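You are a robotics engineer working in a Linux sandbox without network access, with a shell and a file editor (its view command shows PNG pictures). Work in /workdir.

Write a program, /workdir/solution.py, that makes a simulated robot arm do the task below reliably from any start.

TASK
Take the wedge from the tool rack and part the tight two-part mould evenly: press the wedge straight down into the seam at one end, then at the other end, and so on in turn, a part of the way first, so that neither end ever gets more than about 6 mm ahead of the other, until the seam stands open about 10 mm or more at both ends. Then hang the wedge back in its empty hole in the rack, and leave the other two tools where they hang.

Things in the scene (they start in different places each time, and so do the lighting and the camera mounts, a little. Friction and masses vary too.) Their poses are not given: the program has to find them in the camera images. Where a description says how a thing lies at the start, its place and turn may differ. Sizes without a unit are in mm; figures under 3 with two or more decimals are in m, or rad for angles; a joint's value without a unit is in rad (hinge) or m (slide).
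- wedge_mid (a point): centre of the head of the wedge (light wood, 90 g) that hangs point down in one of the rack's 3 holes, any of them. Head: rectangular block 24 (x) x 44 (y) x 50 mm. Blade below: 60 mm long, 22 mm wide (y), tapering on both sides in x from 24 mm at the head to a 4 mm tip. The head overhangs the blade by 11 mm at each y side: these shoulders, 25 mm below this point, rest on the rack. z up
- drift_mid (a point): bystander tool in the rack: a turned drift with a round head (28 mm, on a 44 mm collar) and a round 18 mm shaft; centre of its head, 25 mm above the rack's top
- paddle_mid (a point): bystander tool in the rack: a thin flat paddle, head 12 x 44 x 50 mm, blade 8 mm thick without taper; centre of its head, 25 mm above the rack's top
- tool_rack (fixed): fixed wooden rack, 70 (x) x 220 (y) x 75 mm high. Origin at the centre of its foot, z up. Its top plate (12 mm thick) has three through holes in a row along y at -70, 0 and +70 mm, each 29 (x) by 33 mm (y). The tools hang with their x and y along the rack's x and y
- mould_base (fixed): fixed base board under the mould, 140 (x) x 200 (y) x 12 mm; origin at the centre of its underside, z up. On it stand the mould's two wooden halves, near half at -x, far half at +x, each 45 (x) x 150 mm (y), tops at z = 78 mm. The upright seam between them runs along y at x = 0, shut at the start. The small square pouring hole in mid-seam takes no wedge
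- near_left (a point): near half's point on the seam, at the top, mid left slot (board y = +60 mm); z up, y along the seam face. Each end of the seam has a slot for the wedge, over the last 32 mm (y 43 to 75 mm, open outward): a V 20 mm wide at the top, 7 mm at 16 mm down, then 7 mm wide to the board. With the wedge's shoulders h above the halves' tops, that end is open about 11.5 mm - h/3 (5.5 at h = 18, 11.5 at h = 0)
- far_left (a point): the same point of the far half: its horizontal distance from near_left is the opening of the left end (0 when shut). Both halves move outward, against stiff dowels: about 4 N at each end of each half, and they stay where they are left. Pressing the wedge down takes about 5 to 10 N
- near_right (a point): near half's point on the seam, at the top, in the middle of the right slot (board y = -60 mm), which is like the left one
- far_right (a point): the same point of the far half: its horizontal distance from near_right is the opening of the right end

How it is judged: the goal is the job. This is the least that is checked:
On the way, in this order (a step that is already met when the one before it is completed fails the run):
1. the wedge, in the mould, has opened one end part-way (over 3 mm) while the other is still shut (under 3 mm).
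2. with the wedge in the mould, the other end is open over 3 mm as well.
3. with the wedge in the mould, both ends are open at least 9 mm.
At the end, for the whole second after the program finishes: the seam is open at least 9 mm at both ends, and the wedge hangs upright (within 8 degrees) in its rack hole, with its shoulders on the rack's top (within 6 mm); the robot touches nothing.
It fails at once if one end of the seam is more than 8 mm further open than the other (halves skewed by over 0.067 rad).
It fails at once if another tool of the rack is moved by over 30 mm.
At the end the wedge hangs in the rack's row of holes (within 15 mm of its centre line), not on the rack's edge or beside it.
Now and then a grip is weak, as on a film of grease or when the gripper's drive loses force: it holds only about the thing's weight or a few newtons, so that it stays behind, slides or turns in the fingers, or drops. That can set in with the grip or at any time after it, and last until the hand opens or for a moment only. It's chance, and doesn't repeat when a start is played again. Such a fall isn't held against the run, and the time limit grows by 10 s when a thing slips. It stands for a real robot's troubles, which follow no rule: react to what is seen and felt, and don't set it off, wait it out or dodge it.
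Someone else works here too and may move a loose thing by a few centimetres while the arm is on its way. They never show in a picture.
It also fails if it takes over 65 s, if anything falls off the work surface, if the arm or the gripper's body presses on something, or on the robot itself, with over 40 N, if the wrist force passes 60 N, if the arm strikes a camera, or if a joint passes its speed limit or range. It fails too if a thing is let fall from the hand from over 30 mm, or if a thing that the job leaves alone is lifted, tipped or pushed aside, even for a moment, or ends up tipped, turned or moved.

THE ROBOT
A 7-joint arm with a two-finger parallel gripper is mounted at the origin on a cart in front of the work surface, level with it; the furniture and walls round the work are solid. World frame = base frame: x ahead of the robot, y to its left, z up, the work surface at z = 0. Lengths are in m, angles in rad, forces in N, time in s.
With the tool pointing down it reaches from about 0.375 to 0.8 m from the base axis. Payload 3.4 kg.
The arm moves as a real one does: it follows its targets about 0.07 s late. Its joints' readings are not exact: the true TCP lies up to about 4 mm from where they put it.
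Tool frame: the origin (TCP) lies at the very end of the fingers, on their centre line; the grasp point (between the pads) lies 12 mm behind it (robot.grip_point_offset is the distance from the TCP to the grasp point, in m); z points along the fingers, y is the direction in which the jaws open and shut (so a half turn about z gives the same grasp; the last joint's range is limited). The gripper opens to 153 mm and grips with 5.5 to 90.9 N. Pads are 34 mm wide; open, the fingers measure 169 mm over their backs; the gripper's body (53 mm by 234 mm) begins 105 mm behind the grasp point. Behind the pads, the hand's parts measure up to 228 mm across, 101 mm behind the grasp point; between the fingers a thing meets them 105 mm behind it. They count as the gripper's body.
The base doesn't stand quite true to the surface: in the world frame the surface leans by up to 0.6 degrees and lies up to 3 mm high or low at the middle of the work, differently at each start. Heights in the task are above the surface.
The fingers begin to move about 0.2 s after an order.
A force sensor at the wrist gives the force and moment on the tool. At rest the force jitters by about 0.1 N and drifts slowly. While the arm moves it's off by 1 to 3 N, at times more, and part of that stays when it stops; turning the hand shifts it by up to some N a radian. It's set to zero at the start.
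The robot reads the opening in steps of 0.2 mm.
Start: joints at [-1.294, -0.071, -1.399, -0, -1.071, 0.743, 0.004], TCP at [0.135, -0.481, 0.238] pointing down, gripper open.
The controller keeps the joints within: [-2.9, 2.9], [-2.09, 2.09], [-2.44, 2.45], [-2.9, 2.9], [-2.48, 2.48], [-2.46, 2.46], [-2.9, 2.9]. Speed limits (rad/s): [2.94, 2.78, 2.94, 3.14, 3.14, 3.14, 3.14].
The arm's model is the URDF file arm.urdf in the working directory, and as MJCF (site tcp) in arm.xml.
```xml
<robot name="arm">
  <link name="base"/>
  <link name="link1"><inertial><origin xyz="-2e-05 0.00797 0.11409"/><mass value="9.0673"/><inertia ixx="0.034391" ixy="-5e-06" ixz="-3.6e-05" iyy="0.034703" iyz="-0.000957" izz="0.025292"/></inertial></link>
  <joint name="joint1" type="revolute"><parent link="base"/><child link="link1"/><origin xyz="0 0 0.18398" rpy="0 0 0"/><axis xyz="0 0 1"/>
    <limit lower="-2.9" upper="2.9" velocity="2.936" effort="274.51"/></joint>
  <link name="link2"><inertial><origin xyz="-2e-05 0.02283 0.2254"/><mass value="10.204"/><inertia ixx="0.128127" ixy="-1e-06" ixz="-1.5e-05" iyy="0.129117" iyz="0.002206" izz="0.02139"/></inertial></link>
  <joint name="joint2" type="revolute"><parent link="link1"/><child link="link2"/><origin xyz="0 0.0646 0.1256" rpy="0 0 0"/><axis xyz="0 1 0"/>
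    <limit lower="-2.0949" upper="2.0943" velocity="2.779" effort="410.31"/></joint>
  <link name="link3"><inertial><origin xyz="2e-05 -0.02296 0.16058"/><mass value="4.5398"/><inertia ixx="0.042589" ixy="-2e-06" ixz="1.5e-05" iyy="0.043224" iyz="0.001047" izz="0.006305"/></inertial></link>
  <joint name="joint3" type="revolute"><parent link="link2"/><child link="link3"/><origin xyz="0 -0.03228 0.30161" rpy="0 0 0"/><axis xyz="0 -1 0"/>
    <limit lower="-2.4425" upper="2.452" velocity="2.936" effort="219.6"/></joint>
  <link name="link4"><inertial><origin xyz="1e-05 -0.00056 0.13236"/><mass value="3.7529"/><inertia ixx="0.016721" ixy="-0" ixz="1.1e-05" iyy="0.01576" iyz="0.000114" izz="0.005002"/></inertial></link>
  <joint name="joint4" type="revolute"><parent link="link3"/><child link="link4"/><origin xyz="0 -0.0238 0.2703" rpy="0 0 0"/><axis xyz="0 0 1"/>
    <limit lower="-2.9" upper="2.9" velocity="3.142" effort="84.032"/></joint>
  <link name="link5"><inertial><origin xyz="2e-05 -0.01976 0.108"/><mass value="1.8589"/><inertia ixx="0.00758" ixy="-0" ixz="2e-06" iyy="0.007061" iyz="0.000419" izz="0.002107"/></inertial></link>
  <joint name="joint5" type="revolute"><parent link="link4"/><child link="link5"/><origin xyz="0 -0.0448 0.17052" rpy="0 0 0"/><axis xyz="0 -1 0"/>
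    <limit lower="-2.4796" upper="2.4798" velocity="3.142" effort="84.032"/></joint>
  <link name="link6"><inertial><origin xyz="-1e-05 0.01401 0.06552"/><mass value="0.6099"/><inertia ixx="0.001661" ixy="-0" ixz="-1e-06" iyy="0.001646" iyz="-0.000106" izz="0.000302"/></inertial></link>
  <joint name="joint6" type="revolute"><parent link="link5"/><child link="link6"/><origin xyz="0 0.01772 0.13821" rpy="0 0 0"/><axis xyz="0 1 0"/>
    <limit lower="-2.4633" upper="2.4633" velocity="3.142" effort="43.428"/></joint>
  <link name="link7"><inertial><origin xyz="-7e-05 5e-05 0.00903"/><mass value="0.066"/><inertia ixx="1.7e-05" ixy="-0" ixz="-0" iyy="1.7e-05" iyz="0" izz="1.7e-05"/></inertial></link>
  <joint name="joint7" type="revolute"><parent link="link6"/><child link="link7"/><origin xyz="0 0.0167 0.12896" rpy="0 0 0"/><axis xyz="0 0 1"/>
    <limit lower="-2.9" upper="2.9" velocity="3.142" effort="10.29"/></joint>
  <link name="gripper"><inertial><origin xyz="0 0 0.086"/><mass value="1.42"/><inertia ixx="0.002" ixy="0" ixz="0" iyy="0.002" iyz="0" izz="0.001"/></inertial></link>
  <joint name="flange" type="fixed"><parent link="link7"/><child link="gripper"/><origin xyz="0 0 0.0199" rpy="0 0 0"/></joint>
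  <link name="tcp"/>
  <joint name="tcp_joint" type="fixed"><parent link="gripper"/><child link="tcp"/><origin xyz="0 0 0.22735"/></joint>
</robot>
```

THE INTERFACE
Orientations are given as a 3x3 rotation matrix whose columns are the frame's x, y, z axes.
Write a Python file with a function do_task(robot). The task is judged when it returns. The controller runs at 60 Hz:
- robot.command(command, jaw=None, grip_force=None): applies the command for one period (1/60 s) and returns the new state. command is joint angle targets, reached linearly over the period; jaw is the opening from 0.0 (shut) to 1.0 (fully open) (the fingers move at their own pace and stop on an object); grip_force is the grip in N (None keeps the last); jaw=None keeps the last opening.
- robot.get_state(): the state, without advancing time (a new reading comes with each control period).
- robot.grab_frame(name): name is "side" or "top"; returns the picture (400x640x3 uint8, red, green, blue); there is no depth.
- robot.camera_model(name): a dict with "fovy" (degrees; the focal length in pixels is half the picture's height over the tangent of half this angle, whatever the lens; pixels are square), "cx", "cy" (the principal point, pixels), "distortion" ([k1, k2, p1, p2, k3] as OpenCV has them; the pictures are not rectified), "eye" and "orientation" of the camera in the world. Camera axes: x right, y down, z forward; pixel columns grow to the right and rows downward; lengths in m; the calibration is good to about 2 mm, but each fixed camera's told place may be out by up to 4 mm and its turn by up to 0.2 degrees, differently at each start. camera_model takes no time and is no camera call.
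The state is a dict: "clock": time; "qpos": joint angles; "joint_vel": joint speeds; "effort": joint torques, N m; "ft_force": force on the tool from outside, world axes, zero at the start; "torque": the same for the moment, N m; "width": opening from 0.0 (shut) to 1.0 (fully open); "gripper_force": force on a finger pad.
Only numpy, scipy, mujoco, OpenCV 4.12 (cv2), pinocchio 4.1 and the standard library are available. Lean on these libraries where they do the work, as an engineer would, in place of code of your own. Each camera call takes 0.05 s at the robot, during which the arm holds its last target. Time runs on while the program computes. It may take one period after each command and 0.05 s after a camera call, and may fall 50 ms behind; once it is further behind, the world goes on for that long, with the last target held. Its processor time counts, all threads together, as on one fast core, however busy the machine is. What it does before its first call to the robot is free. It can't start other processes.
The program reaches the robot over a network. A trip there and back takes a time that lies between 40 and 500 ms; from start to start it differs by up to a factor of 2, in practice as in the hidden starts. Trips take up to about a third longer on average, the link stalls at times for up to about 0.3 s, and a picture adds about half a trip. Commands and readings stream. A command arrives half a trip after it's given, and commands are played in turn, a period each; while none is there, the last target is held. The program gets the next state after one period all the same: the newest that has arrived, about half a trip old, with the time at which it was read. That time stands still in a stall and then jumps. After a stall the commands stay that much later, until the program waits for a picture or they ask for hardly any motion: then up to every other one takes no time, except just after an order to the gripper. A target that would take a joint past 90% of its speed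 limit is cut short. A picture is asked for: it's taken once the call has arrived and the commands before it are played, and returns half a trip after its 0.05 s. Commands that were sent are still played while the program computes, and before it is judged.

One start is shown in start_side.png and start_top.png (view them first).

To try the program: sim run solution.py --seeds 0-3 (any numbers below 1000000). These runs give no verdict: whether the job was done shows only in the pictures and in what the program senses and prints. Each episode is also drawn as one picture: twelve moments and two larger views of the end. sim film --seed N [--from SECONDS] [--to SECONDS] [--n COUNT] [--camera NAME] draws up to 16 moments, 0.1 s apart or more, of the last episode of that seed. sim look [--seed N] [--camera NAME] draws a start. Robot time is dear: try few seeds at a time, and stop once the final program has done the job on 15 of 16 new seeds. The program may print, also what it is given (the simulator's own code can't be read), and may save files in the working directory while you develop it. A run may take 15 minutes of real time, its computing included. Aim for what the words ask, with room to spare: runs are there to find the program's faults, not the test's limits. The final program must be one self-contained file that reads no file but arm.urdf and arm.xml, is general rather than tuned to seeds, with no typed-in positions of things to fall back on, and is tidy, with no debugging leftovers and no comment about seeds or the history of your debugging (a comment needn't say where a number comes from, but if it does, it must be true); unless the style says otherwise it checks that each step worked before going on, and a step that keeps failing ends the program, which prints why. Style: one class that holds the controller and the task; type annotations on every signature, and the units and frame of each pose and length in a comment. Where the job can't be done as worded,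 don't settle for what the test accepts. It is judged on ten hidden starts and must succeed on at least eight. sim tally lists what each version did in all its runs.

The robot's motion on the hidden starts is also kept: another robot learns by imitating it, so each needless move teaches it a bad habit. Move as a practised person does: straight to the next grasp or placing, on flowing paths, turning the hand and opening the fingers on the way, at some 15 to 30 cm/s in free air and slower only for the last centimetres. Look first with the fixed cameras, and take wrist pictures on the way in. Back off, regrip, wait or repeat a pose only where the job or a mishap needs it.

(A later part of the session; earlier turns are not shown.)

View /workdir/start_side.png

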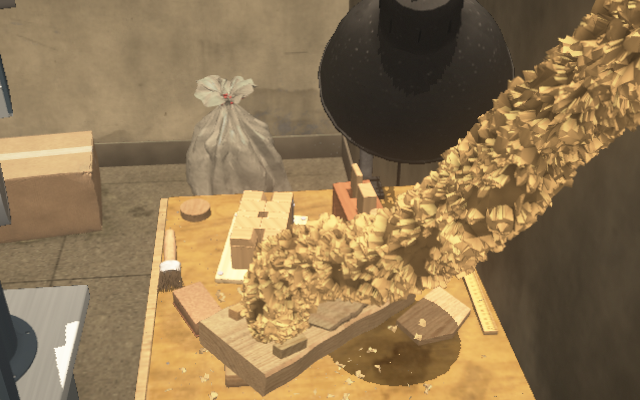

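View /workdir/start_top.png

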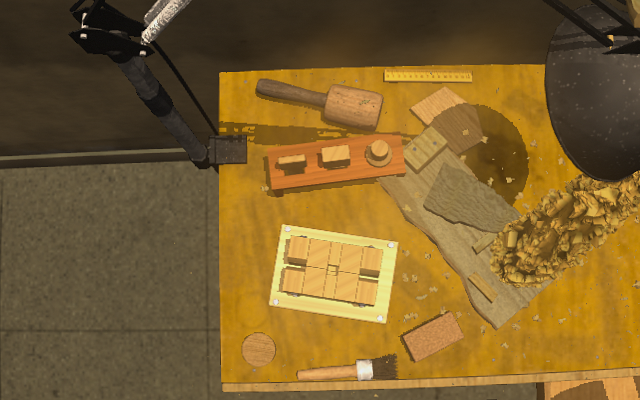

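```bash
cd /workdir; sed -n 1,520p solution.py
```

```bash
cd /workdir; sed -n '521,$p' solution.py
```

```text
"""Part a two-piece mould evenly with a wedge from the tool rack, then hang the wedge back.

Units are metres, radians, newtons and seconds unless a comment says otherwise.
A pose is a 4x4 matrix. Frames:
  world  the robot's base frame
  scene  the world as the top camera sees it; the arm's own readings differ from it by `bias`
  mould  centre of the base board's underside, seam along y, z up
  rack   centre of the rack's foot, holes along y, z up
  wedge  middle of the plane of its shoulders, blade along -z, tapering in x
  hand   at the TCP, jaws along x, fingers pointing along -z
"""
import itertools
from typing import Any, Callable, Iterable

import cv2
import mujoco
import numpy as np
from scipy.interpolate import BPoly
from scipy.optimize import differential_evolution
from scipy.spatial.transform import Rotation

Array = np.ndarray
View = dict[str, Array]                 # an undistorted picture, its colour channels and its camera
Outline = tuple[Array, Array]           # points on a thing's edges (m) and their outward normals
Box = tuple[Array, Array, Array]        # a pose (scene) and two opposite corners (m) in its frame
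Leg = tuple[Array, float]               # hand pose (scene frame) and the speed towards it (m/s)

MM = 1e-3
PERIOD = 1 / 60                         # s
X, Y, Z = np.eye(3)

# The things, in m, each in its own frame.
BOARD, BOARD_TOP, MOULD_TOP = (0.140, 0.200), 0.012, 0.078
HALVES, THROAT = (0.100, 0.150), 0.016  # both halves, parted; depth of a slot's V
SLOT_Y = 0.060                          # middle of a slot
FULL_GAP, TAPER = 0.0115, 3.0           # gap with the shoulders down; blade travel per unit of gap
RACK, RACK_TOP, PLATE = (0.070, 0.220), 0.075, 0.012
HOLES_Y = (-0.070, 0.0, 0.070)
HEAD, HEAD_HEIGHT = (0.024, 0.044), 0.050
BLADE_LENGTH, BLADE_WIDTH, TIP = 0.060, 0.022, 0.004
HEAD_CORNERS = np.array(list(itertools.product((-12, 12), (-22, 22), (0, 50)))) * MM
BLADE_CORNERS = np.array([(s * x, y, z) for x, z in ((12, 0), (2, -60))
                          for s in (-1, 1) for y in (-11, 11)]) * MM

# The hand.
TOOL_IN_HAND = np.array([[0.0, -1, 0], [-1, 0, 0], [0, 0, -1]])
JAW_RANGE, PAD_WIDTH, FINGER = 0.153, 0.034, 0.009  # m; the last is a finger's thickness
PALM, PALM_HEIGHT = (0.234, 0.053), 0.113           # m, the body's underside and its height over the TCP
TURN_RATE, TILT_RATE = 1.6, 0.9         # rad/s
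GRIP_HEIGHT = 0.016                     # m, TCP above the shoulders
SOFT_GRIP, FIRM_GRIP = 8.0, 17.0        # N; even the firm grip slides before a jam overloads the wrist

# The job.
SWING = (0.30, -0.15, 0.27), (0.20, 0.28, 0.27)  # m, world: control points of the curve round the base
GAP_STEP = 0.004                        # m, how far an end is driven ahead of the other
HOVER = BLADE_LENGTH + 0.010            # m, shoulders above a seat with the tip just clear of it
CARRY = BLADE_LENGTH + 0.030            # m, the same while travelling, with room for a slip
SLIDE = 0.007                           # m, a shift in the fingers that counts as a slip
JAM = 12.0                              # N, more than parting the halves takes
MISHAPS = 6                             # how many are put right before giving up


def frame(x: float = 0, y: float = 0, z: float = 0, yaw: float = 0, pitch: float = 0, roll: float = 0) -> Array:
    """The pose with this place (m) and these intrinsic z-y-x angles (rad)."""
    pose = np.eye(4)
    pose[:3, :3] = Rotation.from_euler("ZYX", (yaw, pitch, roll)).as_matrix()
    pose[:3, 3] = x, y, z
    return pose


def coordinates(pose: Array) -> Array:
    """The inverse of `frame`, with the yaw in the turn that the last joint covers."""
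    angles = Rotation.from_matrix(pose[:3, :3]).as_euler("ZYX")
    angles[0] -= 2 * np.pi * (angles[0] > 2.0)
    return np.r_[pose[:3, 3], angles]


def place(pose: Array, points: Array) -> Array:
    """Points (m) of the frame `pose`, in its parent frame."""
    return points @ pose[:3, :3].T + pose[:3, 3]


def turned(pose: Array, yaw: float = 0, height: float = 0) -> Array:
    """`pose` turned by `yaw` (rad) about the vertical through it, and raised by `height` (m)."""
    return frame(*pose[:3, 3] + height * Z, yaw=yaw) @ frame(*-pose[:3, 3]) @ pose


def shoulder_height(gap: float) -> float:
    """Height (m) of the shoulders over the mould when the blade fills a slot that is `gap` (m) open."""
    return (FULL_GAP - gap) * TAPER


def lattice(xs: Iterable[int], ys: Iterable[int], zs: Iterable[int]) -> Array:
    """Points (m) at all combinations of these coordinates (mm)."""
    return np.array(list(itertools.product(xs, ys, zs))) * MM


def project(view: View, points: Array) -> Array:
    """Pixels of scene points (m)."""
    rays = (points - view["eye"]) @ view["lens"].T
    return rays[..., :2] / rays[..., 2:]


def sample(view: View, channel: str, points: Array) -> Array:
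    """A channel's values where the scene points (m) appear."""
    pixels = project(view, points).astype(np.float32)
    values = cv2.remap(view[channel], pixels.reshape(-1, pixels.shape[-2], 2), None,
                       cv2.INTER_LINEAR, borderMode=cv2.BORDER_REPLICATE)
    return values.reshape(pixels.shape[:-1] + view[channel].shape[2:])


def edge_steps(view: View, channel: str, pose: Array, outline: Outline, shifts: Array) -> Array:
    """Inside minus outside along an outline at `pose` (scene), for each shift (m, its own frame)."""
    points, normals = outline
    inside, outside = (sample(view, channel, place(pose, points + shifts[:, None] + side * normals))
                       for side in (-1.5 * MM, 1.5 * MM))
    return inside - outside


def peak(places: Array, scores: Array) -> Array:
    """The best-scoring of the places (m), refined by its neighbours."""
    near = np.linalg.norm((places - places[scores.argmax()]).reshape(len(places), -1), axis=1) < 2.5 * MM
    weights = near * np.clip(scores - scores.max() + 0.2 * np.ptp(scores[near]), 0, None) + near * 1e-9
    return weights @ places / weights.sum()


def segments(edges: list[tuple[Any, Any, Array]]) -> Outline:
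    """The outline made of straight edges, each given by its ends (m) and its normal."""
    points = [np.linspace(a, b, int(np.linalg.norm(np.subtract(a, b)) / (2 * MM)) + 1)[1:-1] for a, b, _ in edges]
    return np.vstack(points), np.vstack([np.tile(e[2], (len(p), 1)) for e, p in zip(edges, points)])


def rectangle(size: tuple[float, float], top: float, bottoms: tuple[float, float] = (0, 0),
              eye: Array = np.zeros(3)) -> Outline:
    """A block's outline (m). A side that faces `eye` (the block's frame) ends at its bottom."""
    edges = []
    for axis, side in itertools.product((0, 1), (-1, 1)):
        normal, along = side * (X, Y)[axis], (Y, X)[axis] * size[1 - axis] / 2
        middle = normal * size[axis] / 2 + Z * (bottoms[axis] if eye @ normal > size[axis] / 2 else top)
        edges.append((middle - along, middle + along, normal))
    return segments(edges)


def search_rectangle(view: View, channel: str, size: tuple[float, float], height: float) -> Array:
    """Rough pose (scene, on the surface) of the level rectangle (m) that stands out most in a channel."""
    step = 4 * MM
    ticks = np.arange(-100, 101) * step
    grid = np.stack(np.meshgrid(ticks, ticks, [height], indexing="ij"), -1)[:, :, 0]
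    axis = view["lens"][2]
    centre = view["eye"] + axis * (height - view["eye"][2]) / axis[2]
    half_x, half_y = np.round(np.array(size) / 2 / step).astype(int)
    found = []
    for yaw in np.radians(np.arange(-45, 46, 3)):
        points = place(frame(*centre[:2], yaw=yaw), grid)
        plan = sample(view, channel, points)
        fall_x, fall_y = (np.clip(np.roll(plan, 1, a) - np.roll(plan, -1, a), -0.2, 0.2) for a in (0, 1))
        fall_x, fall_y = cv2.blur(fall_x, (2 * half_y - 1, 1)), cv2.blur(fall_y, (1, 2 * half_x - 1))
        sides = np.array([np.roll(fall_x, -half_x, 0), -np.roll(fall_x, half_x, 0),
                          np.roll(fall_y, -half_y, 1), -np.roll(fall_y, half_y, 1)])
        score = sides.mean(0) + sides.min(0)
        best = np.unravel_index(score.argmax(), score.shape)
        found.append((score[best], *points[best][:2], yaw))
    _, x, y, yaw = max(found)
    return frame(x, y, yaw=yaw)


def fit_outline(view: View, channel: str, pose: Array, outline: Outline,
                reaches: tuple[int, ...] = (7, 3, 3)) -> tuple[Array, float]:
    """Slide and turn `pose` (scene) onto edges within `reaches` (mm); also the share of the outline seen."""
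    points, normals = outline
    jacobian = np.c_[normals[:, :2], np.cross(points, normals)[:, 2]]
    for reach in reaches:
        offsets = np.arange(-reach - 1, reach + 1.1, 0.5) * MM
        profiles = sample(view, channel, place(pose, points[:, None] + normals[:, None] * offsets[:, None]))
        falls, offsets = profiles[:, :-4] - profiles[:, 4:], offsets[2:-2]
        strength = falls.max(1)
        near = abs(offsets - offsets[falls.argmax(1), None]) < 2 * MM
        weights = near * np.clip(falls - 0.6 * strength[:, None], 0, None) + 1e-9
        misses = weights @ offsets / weights.sum(1)
        move = np.zeros(3)
        for scale in (4 * MM, 2 * MM, MM, MM):
            trust = np.sqrt(np.clip(strength / 0.08, 0, 1) / (1 + ((misses - jacobian @ move) / scale) ** 2))
            move = np.linalg.lstsq(jacobian * trust[:, None], misses * trust, rcond=None)[0]
        pose = pose @ frame(*move[:2], yaw=move[2])
    return pose, float(np.mean((abs(misses - jacobian @ move) < 1.2 * MM) & (strength > 0.04)))


def find_block(view: View, name: str, channel: str, size: tuple[float, float], top: float,
               bottoms: tuple[float, float]) -> Array:
    """Pose (scene) of a fixed block of this size (m) in the top view."""
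    rough = search_rectangle(view, channel, size, top)
    eye = place(np.linalg.inv(rough), view["eye"])
    pose, seen = fit_outline(view, channel, rough, rectangle(size, top, bottoms, eye))
    if seen < 0.55:
        raise RuntimeError(f"the {name} was not found")
    return pose


def find_hanging_wedge(view: View, rack: Array) -> tuple[Array, Array] | None:
    """Poses (scene) of the wedge and of the middle of its hole, by the shapes of the heads; None if it is gone."""
    top = RACK_TOP + HEAD_HEIGHT
    angles = np.linspace(0, 2 * np.pi, 40, endpoint=False)
    circle = np.c_[np.cos(angles), np.sin(angles), 0 * angles]
    wedge_paddle_drift = rectangle(HEAD, top), rectangle((0.012, 0.044), top), (0.014 * circle + top * Z, circle)
    shifts = lattice(range(-4, 5), range(-6, 7), [0])
    scores = np.array([[np.clip(edge_steps(view, "light", rack @ frame(y=y), shape, shifts) / 0.3, -1, 1).mean(1)
                        for y in HOLES_Y] for shape in wedge_paddle_drift])
    hole = max(itertools.permutations(range(3)), key=lambda order: scores.max(2)[range(3), order].sum())[0]
    if scores[0, hole].max() < 0.55:
        return None
    centre = rack @ frame(y=HOLES_Y[hole])
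    wedge, _ = fit_outline(view, "light", centre @ frame(*shifts[scores[0, hole].argmax()]),
                           wedge_paddle_drift[0], (2, 2))
    return wedge @ frame(z=RACK_TOP), centre @ frame(z=RACK_TOP)


def mould_offset(view: View, mould: Array) -> Array:
    """How far (m, scene) the side view shows the shut mould from where the top view put it."""
    edges = [((-70, -100, 12), (-70, 100, 12), X)]
    for s in (-1, 1):
        edges += [((45 * s, -75, 78), (45 * s, 75, 78), X), ((45 * s, -75, 14), (45 * s, -75, 78), X)]
        for end in (-1, 1):
            edges += [((10 * s, 75 * end, 78), (45 * s, 75 * end, 78), Z),
                      ((10 * s, 43 * end, 78), (10 * s, 75 * end, 78), X)]
    outline = segments([(np.multiply(a, MM), np.multiply(b, MM), normal) for a, b, normal in edges])
    shifts = lattice(range(-16, 17), [0], range(-16, 17))
    contrast = np.linalg.norm(edge_steps(view, "log", mould, outline, shifts), axis=-1)
    return mould[:3, :3] @ peak(shifts, np.tanh(contrast / 0.3).mean(1))


def wood_tint(view: View, points: Array) -> Array:
    """The tint (green/red, blue/green) of the light wood at these scene points (m)."""
    tints = sample(view, "tint", points)
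    pinkness = tints[:, 1] - tints[:, 0]  # the yellower carving may hide some of the points
    return np.median(tints[pinkness >= np.median(pinkness)], axis=0)


def note_background(view: View, wood: Array, mould: Array, hole: Array) -> None:
    """Add to a first view the tint of light wood, and a mask of where such wood is."""
    view["wood"] = wood
    view["wooden"] = (np.linalg.norm(view["tint"] - view["wood"], axis=-1) < 0.06).astype(np.uint8)
    for pose, x, y, heights in ((mould, 56, 78, (12, 80)), (mould, 72, 102, (0, 12)), (hole, 17, 27, (0, 52))):
        corners = place(pose, lattice((-x, x), (-y, y), heights))
        cv2.fillConvexPoly(view["wooden"], cv2.convexHull(project(view, corners).round().astype(np.int32)), 1)


def add_votes(view: View, background: View) -> None:
    """Add channels on what has come into the view since `background` was taken.

    "votes" is +1 for light wood and -1 for the background. It is 0 where neither can be told:
    on the dark lamp, on the bluish fingers, and with wood behind. "new" marks any change.
    """
    span = background["wood"] - background["tint"]
    share = np.clip(np.sum((view["tint"] - background["tint"]) * span, -1) / (np.sum(span ** 2, -1) + 1e-6), 0, 1)
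    glare, old_glare = ((v["rgb"][..., 0] > 240) & (v["pale"] > background["wood"][1] - 0.05) for v in (view, background))
    share[glare & ~old_glare] = 1  # brightly lit wood loses its tint
    mute = (background["wooden"] > 0) | (view["rgb"][..., 0] < 55) | (view["pale"] > background["wood"][1] + 0.22)
    view["votes"] = ((2 * share - 1) * ~mute).astype(np.float32)
    change = view["log"] - background["log"]
    changed = np.linalg.norm(change - np.median(change[::8, ::8]), axis=-1) > 0.15  # less the change of exposure
    view["new"] = cv2.dilate(changed.astype(np.float32), None)


def sight_held_wedge(view: View, wedge: Array) -> tuple[float, float, float]:
    """Where the side view shows the held wedge, relative to its expected pose `wedge` (scene).

    Returns its shift along its own x (m), and the least rise (m) of its head and of its blade that
    the picture demands. A part that is hidden demands none.
    """
    sides = segments([((s * 0.012, -PAD_WIDTH / 2, 0.018), (s * 0.012, -PAD_WIDTH / 2, 0.040), s * X)
                      for s in (-1, 1)])
    shifts = np.outer(np.arange(-12, 12.1, 0.5) * MM, X)
    across = peak(shifts, edge_steps(view, "warm", wedge, sides, shifts).mean(1))[0]
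    wedge = wedge @ frame(x=across)

    # Compare the votes with the wedge's silhouette, both drawn in its x-z plane.
    cell, corner = 0.5 * MM, np.array([-0.120, -0.025])
    z, x = np.meshgrid(corner[0] + np.arange(460) * cell, corner[1] + np.arange(101) * cell)
    votes = sample(view, "votes", place(wedge, np.stack([x, 0 * x, z], -1)))
    eye = place(np.linalg.inv(wedge), view["eye"])
    shape = np.zeros_like(votes)
    for corners in (HEAD_CORNERS, BLADE_CORNERS):
        flat = eye + (corners - eye) * (eye[1] / (eye[1] - corners[:, 1]))[:, None]
        cv2.fillConvexPoly(shape, cv2.convexHull(((flat[:, [2, 0]] - corner) / cell).round().astype(np.int32)), 1)
    rises, least = np.arange(-40, 36) * MM, []
    for part, excess in ((z > 0.025, 0.0), (z < -0.003, 4 * MM)):  # the thin blade reads too high
        area = votes * part * (cell / MM) ** 2
        scores = np.array([np.sum(np.roll(shape, round((rise + excess) / cell), 1) * area) for rise in rises])
        least.append(float(min(rises[scores > scores.max() - 8], key=abs)))
    return float(across), *least


def wedge_faces() -> tuple[Array, Array]:
    """The wedge's faces: outward areas (m^2), and points (m) on each, just inside its rim and just outside."""
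    ticks, areas, points = (1 / 6, 1 / 2, 5 / 6), [], []
    for corners, axis, side in itertools.product((HEAD_CORNERS, BLADE_CORNERS), range(3), range(2)):
        (a, b), (c, d) = np.take(corners.reshape(2, 2, 2, 3), side, axis)
        middle, area = (a + b + c + d) / 4, np.cross(d - a, c - b) / 2
        inner = [(1 - u) * (a + v * (b - a)) + u * (c + v * (d - c)) for u in (0.13, 0.38, 0.62, 0.87) for v in ticks]
        rim, outward = [], []
        for p, q in ((a, b), (b, d), (d, c), (c, a)):
            normal = np.cross(q - p, area)
            rim += [p + u * (q - p) for u in ticks]
            outward += [normal * np.sign(normal @ (p - middle)) / np.linalg.norm(normal) * 2 * MM] * len(ticks)
        areas.append(area * np.sign(area @ (middle - corners.mean(0))))
        points.append([inner, np.subtract(rim, outward), np.add(rim, outward)])
    return np.array(areas), np.array(points)


def behind_box(points: Array, gaze: Array, low: Array, high: Array) -> Array:
    """Whether the box from `low` to `high` lies in the direction `gaze` of each point (all in m, one frame)."""
    enter, leave = 0.0, np.inf
    for axis in range(3):
        first, second = ((wall[axis] - points[..., axis]) / (gaze[..., axis] + 1e-9) for wall in (low, high))
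        enter, leave = np.maximum(enter, np.minimum(first, second)), np.minimum(leave, np.maximum(first, second))
    return enter < leave


def search_wedge(views: list[View], screen: Box, family: Callable[[Array], tuple[Array, Array]],
                 bounds: list[tuple[float, float]], rounds: int = 45) -> tuple[float, Array]:
    """The score and pose (scene) of the wedge that explains the views best.

    `family` turns columns of parameters, within `bounds`, into rotations and places (m).
    The box `screen` may hide part of the wedge.
    """
    areas, points = wedge_faces()
    sizes = np.linalg.norm(areas, axis=1)
    to_screen = np.linalg.inv(screen[0])
    head_box = HEAD_CORNERS.min(0) + 0.1 * MM, HEAD_CORNERS.max(0) - 0.1 * MM

    def cost(parameters: Array) -> Array:
        turns, places = family(parameters)
        total = np.zeros(len(places))
        for view in views:
            gaze = np.einsum("ni,nij->nj", view["eye"] - places, turns)
            facing = gaze @ areas.T / sizes / np.linalg.norm(gaze, axis=1)[:, None]
            which, face = np.nonzero(facing > 0.05)
            facing = facing[which, face]
            spots = points[face] @ turns[which, None].swapaxes(2, 3) + places[which, None, None]
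            local = place(to_screen, spots[:, :2])
            clear = ~(behind_box(points[face, :2], gaze[which, None, None], *head_box)
                      | behind_box(local, place(to_screen, view["eye"]) - local, *screen[1:]))
            log = sample(view, "log", spots.reshape(len(face), -1, 3)).reshape(spots.shape)
            rims = np.tanh(np.linalg.norm(log[:, 1] - log[:, 2], axis=-1) / 0.25) * sample(view, "new", spots[:, 1])
            blotches = np.tanh(abs(log[:, 0, :, 1] - np.median(log[:, 0, :, 1], axis=1)[:, None]) / 0.3)
            area_score = np.mean((sample(view, "votes", spots[:, 0]) - blotches) * clear[:, 0], axis=1)
            rim_score = np.mean((rims - 0.4) * clear[:, 1], axis=1)
            score = np.bincount(which, area_score * facing * sizes[face] / 0.0035
                                + rim_score * np.minimum(2.5 * facing, 1) * np.sqrt(sizes[face]) / 0.07, len(total))
            total += score if view is views[0] else np.maximum(score, 0)  # a further view may be blocked
        return -total

    best = differential_evolution(cost, bounds, strategy="randtobest1bin", popsize=20, maxiter=rounds, tol=0,
                                  recombination=0.9, polish=False, updating="deferred", vectorized=True, seed=0)
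    pose = np.eye(4)
    pose[:3, :3], pose[:3, 3] = (part[0] for part in family(best.x[:, None]))
    return -best.fun, pose


def ground(points: Array, mould: Array, rack: Array, tools: bool = False) -> Array:
    """Height (m) of the bench, the mould, the rack or its row of `tools` under these scene points (m)."""
    height = np.zeros(points.shape[:-1])
    blocks = [(mould, BOARD, BOARD_TOP), (mould, HALVES, MOULD_TOP), (rack, RACK, RACK_TOP)]
    for pose, size, top in blocks + tools * [(rack, (0.050, 0.195), RACK_TOP + HEAD_HEIGHT)]:
        over = np.all(abs(place(np.linalg.inv(pose), points)[..., :2]) < np.array(size) / 2, axis=-1)
        height[over] = top
    return height


def find_loose_wedge(views: list[View], mould: Array, rack: Array) -> Array:
    """Pose (scene) of a fallen wedge, standing in the seam or lying anywhere; the top view comes first."""
    def standing(parameters: Array) -> tuple[Array, Array]:
        y, height, roll, pitch = parameters
        turns = mould[:3, :3] @ Rotation.from_euler("xy", np.c_[roll, pitch]).as_matrix()
        throat = place(mould, np.outer(y, Y) + (MOULD_TOP - THROAT) * Z)
        return turns, throat + turns[:, :, 2] * (height + THROAT)[:, None]

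    def lying(parameters: Array) -> tuple[Array, Array]:
        turns = Rotation.from_euler("ZYZ", parameters[2:].T).as_matrix()
        places = np.c_[parameters[:2].T, np.zeros(len(turns))]
        corners = np.vstack([HEAD_CORNERS, BLADE_CORNERS]) @ turns.transpose(0, 2, 1) + places[:, None]
        places[:, 2] = np.max(ground(corners, mould, rack) - corners[..., 2], axis=1)
        return turns, places

    halves = mould, np.array([-0.045, -0.075, 0]), np.array([0.045, 0.075, MOULD_TOP - 6 * MM])
    top, spots = views[0], lattice(range(-240, 241, 4), range(-240, 241, 4), [30])
    spots = spots[np.linalg.norm(spots, axis=1) < 0.24] + (mould[:3, 3] + rack[:3, 3]) / 2
    top["fresh"] = cv2.blur((top["votes"] > 0.2) * top["new"], (11, 11))
    fresh = sample(top, "fresh", spots)
    (x, y, _), reach = (spots[fresh.argmax()], 0.06) if fresh.max() > 0.9 else (mould[:3, 3], 0.09)

    # Each search is (bonus, family, bounds, rounds); standing and lying flat are the likelier rests.
    searches = [(0.15, standing, [span, (0, 0.040), (-0.9, 0.9), (-0.2, 0.2)], 45)
                for span in ((-0.075, -0.040), (-0.040, 0.040), (0.040, 0.075))]
    for heading in np.arange(4) * np.pi / 2:
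        around = [(x - reach, x + reach), (y - reach, y + reach), (heading - 1, heading + 1)]
        searches.append((0.0, lying, around + [(0.3, 2.0), (-0.8, 2.4)], 45))
        searches += [(0.2, lying, around + [(np.pi / 2,) * 2, (spin, spin)], 25) for spin in (0, np.pi / 2)]
    best, pose = 0.3, None
    for bonus, *search in searches:
        score, candidate = search_wedge(views, halves, *search)
        if score + bonus > best:
            best, pose = score + bonus, candidate
    if pose is None:
        raise RuntimeError("the wedge is nowhere to be seen")
    return pose


def plan_pick(wedge: Array, mould: Array, rack: Array) -> tuple[Array, Array, float]:
    """A grasp from above for a wedge at any pose (scene).

    Returns the hand's pose (scene), the wedge's pose in the hand, and the jaws' opening (m) on the way in.
    """
    holds = [(0, HEAD[0], HEAD_HEIGHT / 2, HEAD_CORNERS, 0.0), (1, HEAD[1], HEAD_HEIGHT / 2, HEAD_CORNERS, 0.3)]
    if wedge[2, 2] < 0.3:  # a lying wedge can also be moved by its blade
        holds.append((1, BLADE_WIDTH, -0.028, BLADE_CORNERS - 0.005 * X * np.sign(BLADE_CORNERS), 1.5))
    options = []
    for hold, sign, roll, pitch, spare in itertools.product(holds, (-1, 1), (0, -0.3, 0.3), (0, -0.14, 0.14),
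                                                            (0.012, 0.006)):
        axis, thickness, along, corners, cost = hold
        jaws, centre = sign * wedge[:3, axis], place(wedge, along * Z)
        if abs(jaws[2]) > 0.72:
            continue
        square = frame(*centre, np.arctan2(jaws[1], jaws[0]), -np.arcsin(jaws[2]), roll)
        hand, inner = square @ frame(pitch=pitch), thickness / 2 + spare
        fingers = list(itertools.product((-inner - FINGER, -inner, inner, inner + FINGER),
                                         (-PAD_WIDTH / 2, 0, PAD_WIDTH / 2), [0]))
        palm = list(itertools.product(np.linspace(-0.5, 0.5, 13) * PALM[0], (-PALM[1] / 2, PALM[1] / 2), [PALM_HEIGHT]))
        points = place(hand, np.array(fingers + palm))
        depth = min(np.min(points[:, 2] - ground(points, mould, rack, tools=True)) - 0.003, 0.005)
        hand, in_hand = hand @ frame(z=-depth), frame(z=depth) @ np.linalg.inv(square) @ wedge
        covered = place(in_hand, corners)[:, 2].max()  # m of the wedge between the pads
        yaw = coordinates(hand)[3]
        last_joint = np.arctan2(centre[1], centre[0]) - yaw - np.pi / 2
        if covered > 0.006 and abs(last_joint) < 2.6:
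            cost += axis and -0.75 < in_hand[1, 2] < -0.1  # hanging it up would lean the hand outward
            cost += 2 * np.arccos(hand[2, 2] - 1e-9) + 0.1 * abs(yaw + 0.8) - 50 * spare - 150 * min(covered, 0.016)
            options.append((cost, hand, in_hand, 2 * inner))
    if not options:
        raise RuntimeError("the wedge lies where the fingers cannot get at it")
    return min(options, key=lambda option: option[0])[1:]


class MouldParter:
    """The arm's controller and the task."""

    def __init__(self, robot: Any) -> None:
        self.model = mujoco.MjModel.from_xml_path("arm.xml")
        self.data = mujoco.MjData(self.model)
        self.robot = robot
        self.state = robot.get_state()
        self.rest = np.array(self.state["qpos"])            # rad, the posture that the arm stays near
        self.joints = self.rest.copy()                      # rad, the last joint targets
        self.target = coordinates(self.forward(self.rest))  # the hand's last target (world)
        self.bias = np.zeros(3)                             # m, world minus scene
        self.jaw, self.grip = 1.0, SOFT_GRIP                # share of the jaws' range; N
        self.zero = np.zeros(6)                             # N and N m, the wrist sensor's free reading
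        self.side_offset = np.zeros(3)                      # m, the side camera's error against the scene
        self.backgrounds: dict[str, View] = {}              # both views before the arm came in
        self.mould = self.rack = self.hole = np.eye(4)      # poses (scene); `hole` is on the rack's top
        self.in_hand: Array | None = None                   # the wedge's pose (hand frame) while held
        self.sighted = False                                # this grip has been seen from the side
        self.guessed = False                                # its height on the head was only guessed
        self.askew = False                                  # the wedge may have turned in the fingers
        self.unsure = False                                 # its place in the hand is known only roughly
        self.felt: list[Array] = []                         # m, scene: seats found by feel since then
        self.resistance = 3.5                               # N, the most that pressing has taken
        self.hung = False                                   # it is back in the rack
        self.gaps = {-1: 0.0, 1: 0.0}                       # m, opening of the right and left ends
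        self.sure_gaps = dict(self.gaps)                    # m, the same without a press still unconfirmed
        self.most_gaps = dict(self.gaps)                    # m, the same had every press gone as planned

    # Senses

    def look(self, name: str) -> View:
        """Take a picture, undistort it and derive its channels; colour ratios hardly change in shadow."""
        picture, model = self.robot.grab_frame(name), self.robot.camera_model(name)
        self.state = self.robot.get_state()
        focal = picture.shape[0] / 2 / np.tan(np.radians(model["fovy"]) / 2)
        matrix = np.array([[focal, 0, model["cx"]], [0, focal, model["cy"]], [0, 0, 1]])
        rgb = cv2.undistort(picture, matrix, np.asarray(model["distortion"], float)).astype(np.float32) + 1
        r, g, b = cv2.split(rgb)
        return {"eye": np.asarray(model["eye"]) - self.side_offset * (name == "side"),
                "lens": matrix @ np.asarray(model["orientation"]).T,
                "rgb": rgb, "log": np.log(rgb), "light": np.log(g), "tint": cv2.merge([g / r, b / g]),
                "pale": b / g, "warm": r - b, "red": -g / r - 0.6 * np.clip((g - b) / np.maximum(r - b, 8), 0, 1)}

    def forward(self, joints: Array) -> Array:
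        """The hand's pose (world) at these joint angles (rad)."""
        self.data.qpos[:] = joints
        mujoco.mj_kinematics(self.model, self.data)
        pose, tcp = np.eye(4), self.data.site("tcp")
        pose[:3, :3], pose[:3, 3] = tcp.xmat.reshape(3, 3) @ TOOL_IN_HAND, tcp.xpos
        return pose

    def hand(self) -> Array:
        """The hand's measured pose (scene)."""
        return frame(*-self.bias) @ self.forward(self.state["qpos"])

    def aim(self) -> Array:
        """The hand's commanded pose (scene)."""
        return frame(*-self.bias) @ frame(*self.target)

    def height_over(self, seat: Array) -> float:
        """Measured height (m) of the held wedge's shoulders above the pose `seat` (scene)."""
        return float((self.hand() @ self.in_hand)[2, 3] - seat[2, 3])

    def width(self) -> float:
        """The jaws' opening (m)."""
        return self.state["width"] * JAW_RANGE

    def broadside(self) -> bool:
        """Whether the jaws span the wedge's y axis, not its x axis as they usually do."""
        return bool(abs(self.in_hand[0, 1]) > 0.7)

    def grip_height(self) -> float:
        """How far (m) the TCP is above the held wedge's shoulders, along the wedge's axis."""
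        return float(np.linalg.inv(self.in_hand)[2, 3])

    def thickness(self) -> float:
```

```text
        """The held wedge's size (m) between the pads."""
        return BLADE_WIDTH if self.broadside() and self.grip_height() < -0.012 else HEAD[self.broadside()]

    def wrench(self) -> Array:
        """Force (N) and moment (N m) on the hand since the last `tare`, in world axes."""
        return np.r_[self.state["ft_force"], self.state["torque"]] - self.zero

    def force(self) -> float:
        """Size of the force (N) on the hand."""
        return float(np.linalg.norm(self.wrench()[:3]))

    def tare(self, share: float = 1.0) -> None:
        """Take (this share of) the present wrist reading as that of a free hand."""
        self.zero = self.zero + share * self.wrench()

    def lost(self) -> bool:
        """Whether the jaws have shut on the place where the wedge's head was."""
        return self.in_hand is not None and self.width() < self.thickness() - 5 * MM

    def weak(self) -> bool:
        """Whether the pads press far less than they were told to."""
        return self.state["gripper_force"] < 0.6 * self.grip

    # Motion

    def solve(self, pose: Array, joints: Array) -> Array:
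        """Joint angles (rad) near `joints` that put the hand at the nearby `pose` (world)."""
        jacobian = np.zeros((6, 7))
        for pull in (0.05, 0.0):
            now = self.forward(joints)
            mujoco.mj_comPos(self.model, self.data)
            mujoco.mj_jacSite(self.model, self.data, jacobian[:3], jacobian[3:], self.model.site("tcp").id)
            error = np.r_[pose[:3, 3] - now[:3, 3], Rotation.from_matrix(pose[:3, :3] @ now[:3, :3].T).as_rotvec()]
            relax = pull * np.array([0, 1, 1, 3, 1, 1, 0]) * (self.rest - joints)
            joints = joints + relax + np.linalg.pinv(jacobian) @ (error - jacobian @ relax)
        return joints

    def step(self, target: Array) -> None:
        """Command the hand to these coordinates (world) for one period."""
        joints = self.solve(frame(*target), self.joints)
        if np.any(abs(joints) > self.model.jnt_range[:, 1] - 0.02) or np.any(abs(joints - self.joints) > 2.7 * PERIOD):
            raise RuntimeError("the arm cannot follow the path")
        self.tare(3 * np.linalg.norm(target[3:] - self.target[3:]))  # turning the hand shifts the sensor's zero
        self.target, self.joints = target, joints
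        self.state = self.robot.command(joints, self.jaw, self.grip)

    def hold(self, seconds: float, until: Callable[[], bool] = bool) -> None:
        """Keep still for this long, or `until` comes true."""
        for _ in range(round(seconds / PERIOD)):
            self.step(self.target)
            if until():
                return

    def give_way(self) -> Array:
        """Shift along the jaws' axis, away from a one-sided push; returns the shift (m, world)."""
        axes = frame(*self.target)[:3, :3]
        moment = self.wrench()[3:] @ axes[:, 1]  # far less noisy than the force itself
        shift = -axes[:, 0] * np.sign(moment) * np.clip((abs(moment) - 0.35) * 7 * MM, 0, 8 * MM) * PERIOD
        self.bias = self.bias + shift
        return shift

    def glide(self, legs: list[Leg], blend: float = 0.45, until: Callable[[], bool] = bool,
              yielding: bool = False) -> bool:
        """Move along the legs, rounding their corners over `blend` seconds.

        Stops early and returns False if `until` comes true, the wedge is lost or the hand runs into something.
        """
        corners, times = [self.target - np.r_[self.bias, 0, 0, 0]], [0.0]
        for pose, speed in legs:
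            stops = [coordinates(pose)]
            if abs(stops[0][3] - corners[-1][3]) > 0.8:  # turn upright: a leaning wrist would sweep a wide circle
                stops[:0] = [corner * (1, 1, 1, 1, 0, 0) for corner in (corners[-1], stops[0])]
            for stop in stops:
                change = stop - corners[-1]
                corners.append(stop)
                times.append(times[-1] + max(np.linalg.norm(change[:3]) / speed, abs(change[3]) / TURN_RATE,
                                             np.linalg.norm(change[4:]) / TILT_RATE, 1e-4))
        count = round(blend / PERIOD)
        window = np.hanning(count + 2)[1:-1]
        clock = np.arange(1 - count, times[-1] / PERIOD + count) * PERIOD
        path = np.array([np.convolve(np.interp(clock, times, values), window / window.sum(), "valid")
                         for values in np.array(corners).T]).T
        limit = 15.0
        for index, point in enumerate(path[1:]):
            if index < 20:  # the load that the last move ended with is still being read
                limit = max(limit, self.force() + 10)
            if yielding:
                self.give_way()
            self.step(point + np.r_[self.bias, 0, 0, 0])
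            if until() or self.lost() or self.force() > limit:
                return False
        return True

    def holding(self, wedge: Array) -> Array:
        """The hand's pose (scene) that puts the held wedge at the pose `wedge` (scene)."""
        return wedge @ np.linalg.inv(self.in_hand)

    def raised(self, height: float) -> Leg:
        """The leg straight up until the TCP is at least this high (m, scene)."""
        return turned(self.aim(), height=max(height - self.aim()[2, 3], 0)), 0.15

    def open_jaws(self, opening: float) -> None:
        """Order the jaws to this opening (m); they move while the arm goes on."""
        self.in_hand, self.jaw, self.grip = None, opening / JAW_RANGE, SOFT_GRIP

    def let_go(self, spare: float) -> None:
        """Open by `spare` (m) on each side and wait until the pads are off the head."""
        thickness = self.thickness()
        self.open_jaws(thickness + 2 * spare)
        self.hold(1.0, lambda: self.width() > thickness + 2 * MM)

    def squeeze(self) -> None:
        """Close gently, let the hand centre itself on the head, then grip firmly."""
        self.jaw, self.grip = 0.0, SOFT_GRIP
        self.hold(0.15)
        self.tare()
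        self.hold(1.0, lambda: self.state["gripper_force"] > 2 or self.lost())
        for grip in (SOFT_GRIP, FIRM_GRIP):
            self.grip, calm = grip, 0
            for _ in range(45):
                shift = self.give_way()
                self.step(self.target + np.r_[shift, 0, 0, 0])
                calm = calm + 1 if np.linalg.norm(shift) < 0.02 * MM else 0
                if calm >= (30 if self.weak() else 6) or self.lost():
                    break

    def close_jaws(self, in_hand: Array) -> bool:
        """Grip a wedge that rests at this pose (hand frame), afresh if the grip is weak; whether it is held."""
        self.sighted, self.guessed, self.felt = False, False, []
        for _ in range(3):
            self.in_hand = in_hand
            self.squeeze()
            if abs(self.width() - self.thickness()) > 2.5 * MM:
                self.let_go(0.015)
                return False
            if not self.weak():
                return True
            print(f"At {self.state['clock']:.1f} s the grip was weak.")
            self.let_go(0.003)
        raise RuntimeError("the gripper keeps losing its force")

    # The job

    def slot(self, end: int) -> Array:
        """The wedge's pose (scene) when fully home in the right (-1) or left (+1) slot."""
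        outward = 0.003 * self.unsure  # the slot is open outward, so that is the safe side to err on
        return self.mould @ frame(y=end * (SLOT_Y + outward), z=MOULD_TOP)

    def parted(self) -> bool:
        """Whether both ends are known to be fully open."""
        return min(self.sure_gaps.values()) >= FULL_GAP

    def survey(self) -> Array:
        """Find the mould, the rack and the wedge's hole; returns the wedge's pose (scene)."""
        top, side = self.look("top"), self.look("side")
        self.mould = find_block(top, "mould", "pale", BOARD, BOARD_TOP, (0, 0))
        self.rack = find_block(top, "rack", "red", RACK, RACK_TOP, (RACK_TOP - PLATE, 0))
        hanging = find_hanging_wedge(top, self.rack)
        if hanging is None:
            raise RuntimeError("no wedge was found in the rack")
        wedge, self.hole = hanging
        self.side_offset = mould_offset(side, self.mould)
        side["eye"] = side["eye"] - self.side_offset
        self.bias = self.side_offset * X / 2  # in x the two cameras are equally to be trusted
        for view, wood in ((top, place(wedge, lattice([-12], range(-14, 15, 2), range(14, 37, 2)))),
                           (side, place(self.mould, lattice(range(-43, -12, 2), [-75], range(56, 76, 2))))):
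            note_background(view, wood_tint(view, wood), self.mould, self.hole)
        self.backgrounds = {"top": top, "side": side}
        return wedge

    def swing_in(self, wedge: Array) -> list[Leg]:
        """The way from the start to above the wedge (scene): round the base, then outward.

        The arm stays drawn in, with the hand's long side along its way, until it is past the lamp.
        """
        end = coordinates(wedge @ frame(z=HEAD_HEIGHT + 0.075))
        curve = BPoly(np.array([self.aim()[:3, 3], *SWING, end[:3]])[:, None], [0, 1])
        legs = []
        for share in np.linspace(0, 1, 31)[1:]:
            x, y, z = curve(share)
            legs.append((frame(x, y, z, np.interp(share, (0.7, 1), (np.arctan2(y, x) - np.pi / 2, end[3]))), 0.30))
        return legs

    def grasp(self, wedge: Array, way: list[Leg]) -> bool:
        """Follow `way`, come down over the upright wedge at this pose (scene) and grip its head."""
        self.open_jaws(HEAD[0] + 0.030)
        down = [(wedge @ frame(z=HEAD_HEIGHT + 0.010), 0.20), (wedge @ frame(z=GRIP_HEIGHT), 0.10)]
        return self.glide(way + down, blend=0.5) and self.close_jaws(frame(z=-GRIP_HEIGHT))

    def carry(self, seat: Array) -> bool:
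        """Draw the wedge straight up and bring it in an arc to just above `seat` (scene); whether it arrived."""
        start, way = self.aim() @ self.in_hand, []
        if np.linalg.norm(start[:2, 3] - seat[:2, 3]) > 0.015:
            way.append((turned(start, height=max(MOULD_TOP + CARRY - start[2, 3], 0)), 0.15))
            for pose in (start, seat):  # leave and enter the rack by its front, past the other tools
                if np.linalg.norm(pose[:2, 3] - self.hole[:2, 3]) < 0.015:
                    way.append((self.hole @ frame(x=-0.045, z=CARRY), 0.25))
            way.append((seat @ frame(z=CARRY), 0.25))
        way.append((seat @ frame(z=HOVER), 0.12))
        return self.glide([(self.holding(pose), speed) for pose, speed in way],
                          until=lambda: self.height_over(seat) > 0.055 and self.force() > JAM)

    def sight(self) -> float:
        """Look at the held wedge from the side; returns how far (m) it has slid up in the fingers, if at all."""
        self.hold(0.05)
        view, background = self.look("side"), self.backgrounds["side"]
        wedge = self.hand() @ self.in_hand
        if not self.sighted:
            face = place(wedge, lattice(range(-6, 7, 2), [-22], range(0, 30, 2)))
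            wooden = sample(view, "warm", face) > 25
            if wooden.mean() > 0.3:
                background["wood"] = wood_tint(view, face[wooden])
        add_votes(view, background)
        across, head, blade = sight_held_wedge(view, wedge)
        slide = next((rise for rise in (head, blade) if abs(rise) > SLIDE), 0.0)
        if self.guessed and 0.006 < self.grip_height() - slide < 0.034:  # no slip, and the grip will do
            self.in_hand, head, slide = self.in_hand @ frame(z=slide), head - slide, 0.0
        if not self.sighted and not slide:
            self.bias = self.bias - wedge[:3, 0] * across
            self.in_hand = self.in_hand @ frame(z=head / 2)  # the picture is no surer than the reckoning
            self.sighted, self.guessed = True, False
        return slide

    def lower(self, seat: Array, stages: list[tuple[float, float]], until: Callable[[], bool]) -> bool:
        """Lower the wedge into `seat` (scene) through stages of height (m) and speed (m/s); False if stopped."""
        if self.unsure and not self.feel_for(seat):
            return False
        self.tare()
        return self.glide([(self.holding(seat @ frame(z=height)), speed) for height, speed in stages],
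                          blend=0.4, until=until, yielding=True)

    def check_hold(self, end: int) -> str | None:
        """Bring the wedge over this slot and see that it still sits right; returns the mishap, if any."""
        if not self.carry(self.slot(end)):
            self.askew = True
            return "the wedge slipped or caught on the way to a slot"
        slide = self.sight()
        if slide or self.weak():
            self.in_hand, self.askew = self.in_hand @ frame(z=slide), slide < 0
            if not self.stand_in(end):
                self.askew = True
            return "the wedge slid in the fingers" if slide else "the grip went weak"
        self.sure_gaps = dict(self.gaps)  # the wedge kept its place, so it went as deep as the hand did
        return None

    def press(self, end: int) -> str | None:
        """Drive the wedge down until this end is a step ahead of the other; returns the mishap, if any."""
        seat, bite = self.slot(end), shoulder_height(self.gaps[end])
        gap = min(self.gaps[-end] + GAP_STEP, FULL_GAP)
        self.most_gaps[end] = max(self.most_gaps[end], gap)
        stages = [(bite + 0.010, 0.08), (shoulder_height(gap), 0.035)]
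        if gap == FULL_GAP:  # creep the last of the way, feeling for the shoulder's touch
            stages[1:] = [(0.0035, 0.035), (-0.003, 0.008)]

        def home() -> bool:
            return self.height_over(seat) < SLIDE and self.wrench()[2] > self.resistance + 3.5

        def slipping() -> bool:
            return self.weak() and self.height_over(seat) < bite

        arrived = self.lower(seat, stages, lambda: home() or slipping() or self.force() > JAM)
        if self.lost():
            return "the wedge slipped out in the slot"
        if slipping():
            self.regrip()
            return "the grip was too weak to press"
        felt = bool(home())
        if felt:
            self.in_hand = self.in_hand @ frame(z=-self.height_over(seat))
            self.sure_gaps[end] = gap
        elif arrived:
            self.resistance = max(self.resistance, self.wrench()[2])
        else:
            self.askew = True
            return "the wedge jammed on its way into the slot"
        self.gaps[end] = gap
        print(f"{'Left' if end > 0 else 'Right'} end pressed to {gap / MM:.1f} mm{', shoulder felt' * felt}.")
        return None

    def hang(self) -> str | None:
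        """Hang the wedge in its hole and draw the hand back; returns the mishap, if any."""
        if not self.broadside():
            self.lean_to(-1 if place(np.linalg.inv(self.rack), self.hole[:3, 3])[1] > 0.03 else 1)
        if not self.carry(self.hole):
            self.askew = True
            return "the wedge slipped or caught on the way to the rack"
        self.grip = SOFT_GRIP
        borne = not self.lower(self.hole, [(0.015, 0.10), (0.003, 0.04), (-0.009, 0.010)],
                               lambda: self.wrench()[2] > 4.5 or self.force() > JAM)
        height = self.height_over(self.hole)
        if self.lost() or height > 0.040:
            self.grip, self.askew = FIRM_GRIP, True
            return "the wedge did not go into its hole"
        self.let_go(0.005 if self.broadside() else 0.008)
        self.glide([(self.aim() @ frame(z=0.070), 0.15)])
        self.hung = borne and abs(height) < 0.009 and self.parted()
        return None if self.hung else "the wedge was put in the rack and needs a fresh look"

    def work(self) -> str | None:
        """Press the ends in turn, then hang the wedge up; returns the mishap that interrupts this, if any."""
        while not self.hung:
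            if self.in_hand is None or self.lost():
                return "the wedge is not in the hand"
            if self.askew:
                mishap = self.straighten()
            elif self.parted():
                mishap = self.hang()
            elif min(self.gaps.values()) >= FULL_GAP:  # the last press was not felt home, so look before leaving
                mishap = self.check_hold(min(self.sure_gaps, key=self.sure_gaps.get))
            else:
                end = min(self.gaps, key=self.gaps.get)
                mishap = self.check_hold(end) or self.press(end)
            if mishap:
                return mishap
        return None

    def run(self) -> None:
        """Do the job, putting mishaps right as they come."""
        wedge = self.survey()
        self.grasp(wedge, self.swing_in(wedge))
        for count in itertools.count():
            mishap = self.work()
            if mishap is None:
                print("Done: the mould is parted and the wedge hangs in the rack.")
                return
            if count == MISHAPS:
                raise RuntimeError(f"{mishap}, after {count} earlier mishaps")
            print(f"At {self.state['clock']:.1f} s {mishap}.")
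            if self.in_hand is None or self.lost() and not self.regrasp_below():
                self.retrieve()
            self.gaps = dict(self.sure_gaps)

    # Putting mishaps right

    def regrip(self) -> bool:
        """Open a little round the wedge, which stands in a slot, and grip it afresh from above."""
        wedge = self.hand() @ self.in_hand
        hand = wedge @ frame(z=GRIP_HEIGHT, yaw=np.pi * (self.in_hand[0, 0] < 0))
        self.askew = self.askew or wedge[2, 3] < MOULD_TOP + 0.004  # left on one shoulder, it tips outward
        self.let_go(0.003)
        self.guessed = self.glide([(hand, 0.08)], blend=0.3) and self.close_jaws(np.linalg.inv(hand) @ wedge)
        self.unsure = True
        return self.guessed

    def stand_in(self, end: int) -> bool:
        """Set the wedge, now just above this slot, down in it and grip it afresh; whether that worked."""
        seat = self.mould @ frame(y=end * (SLOT_Y - 0.002), z=MOULD_TOP)  # well inside, where it stands steadier
        rest = shoulder_height(self.most_gaps[end])
        stages = [(rest + 0.008, 0.05), (rest - 0.002, 0.015)]
        if not self.lower(seat, stages, lambda: self.force() > JAM) and self.height_over(seat) > 0.040:
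            return False
        return not self.lost() and self.regrip()

    def feel_for(self, seat: Array) -> bool:
        """Find the opening of `seat` (scene) with the tip, trying to each side; whether the tip went in."""
        if any(np.linalg.norm(seat[:3, 3] - known) < 0.008 for known in self.felt):
            return True
        believed = self.in_hand
        outward = -0.007 * np.sign(place(np.linalg.inv(self.mould), seat[:3, 3])[1])  # as a shift of the wedge in the hand
        depth = max(0.013, (max(self.most_gaps.values()) - TIP) * TAPER + 0.005)  # deeper than the seam admits it
        for x, y in ((0, 0), (0, outward), (0, -outward), (0.008, 0), (-0.008, 0)):
            self.in_hand = believed @ frame(x, y)
            if x or y:
                self.felt = []
                self.glide([(self.holding(seat @ frame(z=HOVER)), 0.05)], 0.25)
            self.tare()
            if self.glide([(self.holding(seat @ frame(z=BLADE_LENGTH - depth)), 0.022)], 0.25,
                          lambda: self.wrench()[2] > 2.5):
                self.felt.append(seat[:3, 3])
                return True
            self.glide([(self.holding(seat @ frame(z=HOVER)), 0.06)], 0.2)
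        self.in_hand = believed
        return False

    def lean_to(self, side: int) -> None:
        """Choose the wedge's half turn: a leaning hand leans to this side (+1 left), clear of the lamp and its arm."""
        if self.in_hand[2, 1] * side < -0.12:
            self.in_hand = self.in_hand @ frame(yaw=np.pi)

    def regrasp_below(self) -> bool:
        """If the wedge was lost right over its hole or a slot, take it up from there; whether that worked."""
        held = self.hand() @ self.in_hand
        for rest in [self.hole] + [self.slot(end) @ frame(z=shoulder_height(gap)) for end, gap in self.most_gaps.items()]:
            if np.linalg.norm(held[:2, 3] - rest[:2, 3]) < 0.012 and held[2, 2] > 0.99:
                stayed = held[2, 3] - rest[2, 3] < HEAD_HEIGHT - GRIP_HEIGHT + 0.012
                if rest is self.hole and (self.parted() or not stayed):
                    break
                self.open_jaws(HEAD[0] + 0.030)
                self.hold(1.0, lambda: self.width() > HEAD[0] + 0.020)
                self.askew = not stayed or rest is not self.hole and rest[2, 3] < MOULD_TOP + 0.004
                self.unsure = self.unsure or rest is not self.hole
                self.guessed = self.grasp(rest, [])
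                return self.guessed
        return False

    def retrieve(self) -> None:
        """Move out of the cameras' way, find the wedge, and pick it up unless its work is done."""
        self.open_jaws(HEAD[0] + 0.030)
        bearing = np.arctan2(self.mould[1, 3], self.mould[0, 3]) + 0.55
        self.glide([self.raised(0.20), (frame(0.55 * np.cos(bearing), 0.55 * np.sin(bearing), 0.25), 0.30)])
        self.hold(0.1)
        top = self.look("top")
        hanging = find_hanging_wedge(top, self.rack)
        self.askew = self.unsure = hanging is None
        if hanging is not None:
            self.hung = self.parted()
            if not self.hung:
                self.grasp(hanging[0], [(hanging[0] @ frame(x=-0.08, z=0.13), 0.30), (hanging[0] @ frame(z=0.10), 0.25)])
            return
        side = self.look("side")
        add_votes(top, self.backgrounds["top"])
        add_votes(side, self.backgrounds["side"])
        wedge = find_loose_wedge([top, side], self.mould, self.rack)
        if self.pick(*plan_pick(wedge, self.mould, self.rack)):
            draw = 0.035 * (wedge[:3, 2] if wedge[2, 2] > 0.6 else Z)  # along the blade, if that is in the seam
            self.glide([(frame(*draw) @ self.aim(), 0.08)], 0.3)

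    def pick(self, hand: Array, in_hand: Array, opening: float) -> bool:
        """Take the wedge with the hand at this pose (scene), opened this far (m); see `plan_pick`."""
        self.open_jaws(opening)
        back = hand @ frame(z=0.045)
        above = turned(back, height=max(0.17 - back[2, 3], 0))
        self.glide([(above, 0.25), (back, 0.15)])
        self.tare()
        down = [(hand @ frame(z=0.008), 0.05), (hand @ frame(z=-0.005), 0.015)]
        if not self.glide(down, 0.25, lambda: self.force() > 4.5):
            self.glide([(self.hand() @ frame(z=0.002), 0.04)], 0.2)
        in_hand = frame(z=-place(np.linalg.inv(hand), self.aim()[:3, 3])[2]) @ in_hand
        return self.close_jaws(in_hand)

    def inspect(self) -> bool:
        """Show the side camera the plane in which the wedge can slip, and measure its pose in the hand."""
        show = frame(*place(self.mould, np.array([-0.03, 0, MOULD_TOP + 0.16])), yaw=-np.pi / 2)
        if not self.glide([self.raised(0.19), (show, 0.20)]):
            return False
        self.hold(0.15)
        view, hand = self.look("side"), self.hand()
        add_votes(view, self.backgrounds["side"])
        head = place(self.in_hand, HEAD_HEIGHT / 2 * Z)

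        def slipped(parameters: Array) -> tuple[Array, Array]:
            turns = Rotation.from_euler("x", parameters[2][:, None]).as_matrix() @ self.in_hand[:3, :3]
            places = head + parameters[:2].T @ [Y, Z] - turns[:, :, 2] * HEAD_HEIGHT / 2
            return hand[:3, :3] @ turns, place(hand, places)

        finger = (hand, np.array([self.thickness() / 2, -PAD_WIDTH / 2 - 3 * MM, -3 * MM]),
                  np.array([self.thickness() / 2 + FINGER, PAD_WIDTH / 2 + 3 * MM, PALM_HEIGHT]))
        score, wedge = search_wedge([view], finger, slipped, [(-0.025, 0.025), (-0.040, 0.030), (-1.0, 1.0)])
        if score > 0.3:
            self.in_hand = np.linalg.inv(hand) @ wedge
        self.unsure, self.felt = True, []
        return score > 0.3

    def lay_and_regrasp(self) -> bool:
        """Lay the wedge on the far half, head to the left, and take it again with the hand leaning over the head."""
        edgeways = not self.broadside()
        bed = frame(*place(self.mould, np.array([0.030, 0.005, MOULD_TOP + HEAD[edgeways] / 2])), yaw=1.9)
        flat = [bed @ frame(pitch=np.pi / 2) @ frame(yaw=np.pi / 2 * edgeways + half) for half in (0, np.pi)]
        wedge = max(flat, key=lambda pose: self.holding(pose)[2, 2])
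        if not self.glide([(turned(self.holding(wedge), height=0.050), 0.20),
                           (turned(self.holding(wedge), height=0.012), 0.10)]):
            return False
        self.tare()
        if self.glide([(turned(self.holding(wedge), height=-0.012), 0.015)], 0.2, lambda: self.force() > 3.5):
            return False
        wedge, opening = turned(wedge, height=self.height_over(wedge)), HEAD[not edgeways] + 0.020
        self.let_go(0.010)
        rise = wedge[2, 3] - bed[2, 3] + 0.018 - HEAD[edgeways] / 2
        hand = bed @ frame(x=0.022, z=rise, yaw=-np.pi / 2, roll=-0.9)
        self.glide([self.raised(0.16)])
        return self.pick(hand, np.linalg.inv(hand) @ wedge, opening)

    def straighten(self) -> str | None:
        """Get a wedge that sits askew in the fingers into a grip fit for work; returns the mishap, if any."""
        if not self.inspect():
            return "the wedge could not be made out in the hand"
        lean, broadside = np.arccos(np.clip(self.in_hand[2, 2], -1, 1)), self.broadside()
        if (lean > 0.9 or broadside and self.in_hand[1, 2] < -0.2) and not self.lay_and_regrasp():
            return "the wedge could not be turned over"
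        flips = [self.in_hand @ frame(yaw=half) for half in (0, np.pi)]
        if broadside:  # it cannot be pressed that way: hang it up, with the hand leaning towards the robot
            self.in_hand, self.askew = max(flips, key=lambda pose: pose[1, 0]), False
            return self.hang()
        self.in_hand = max(flips, key=lambda pose: pose[0, 0])
        self.lean_to(1)
        if lean < 0.28 and 0.008 < self.grip_height() < (0.045 if self.parted() else 0.034):
            self.askew = False
            return None
        end = min(self.most_gaps, key=self.most_gaps.get)  # the tighter slot holds it up better
        return None if self.carry(self.slot(end)) and self.stand_in(end) else "the wedge could not be stood in the mould"


def do_task(robot: Any) -> None:
    """Do the job, or print why it was given up."""
    try:
        MouldParter(robot).run()
    except RuntimeError as reason:
        print(f"Stopped: {reason}.")
```

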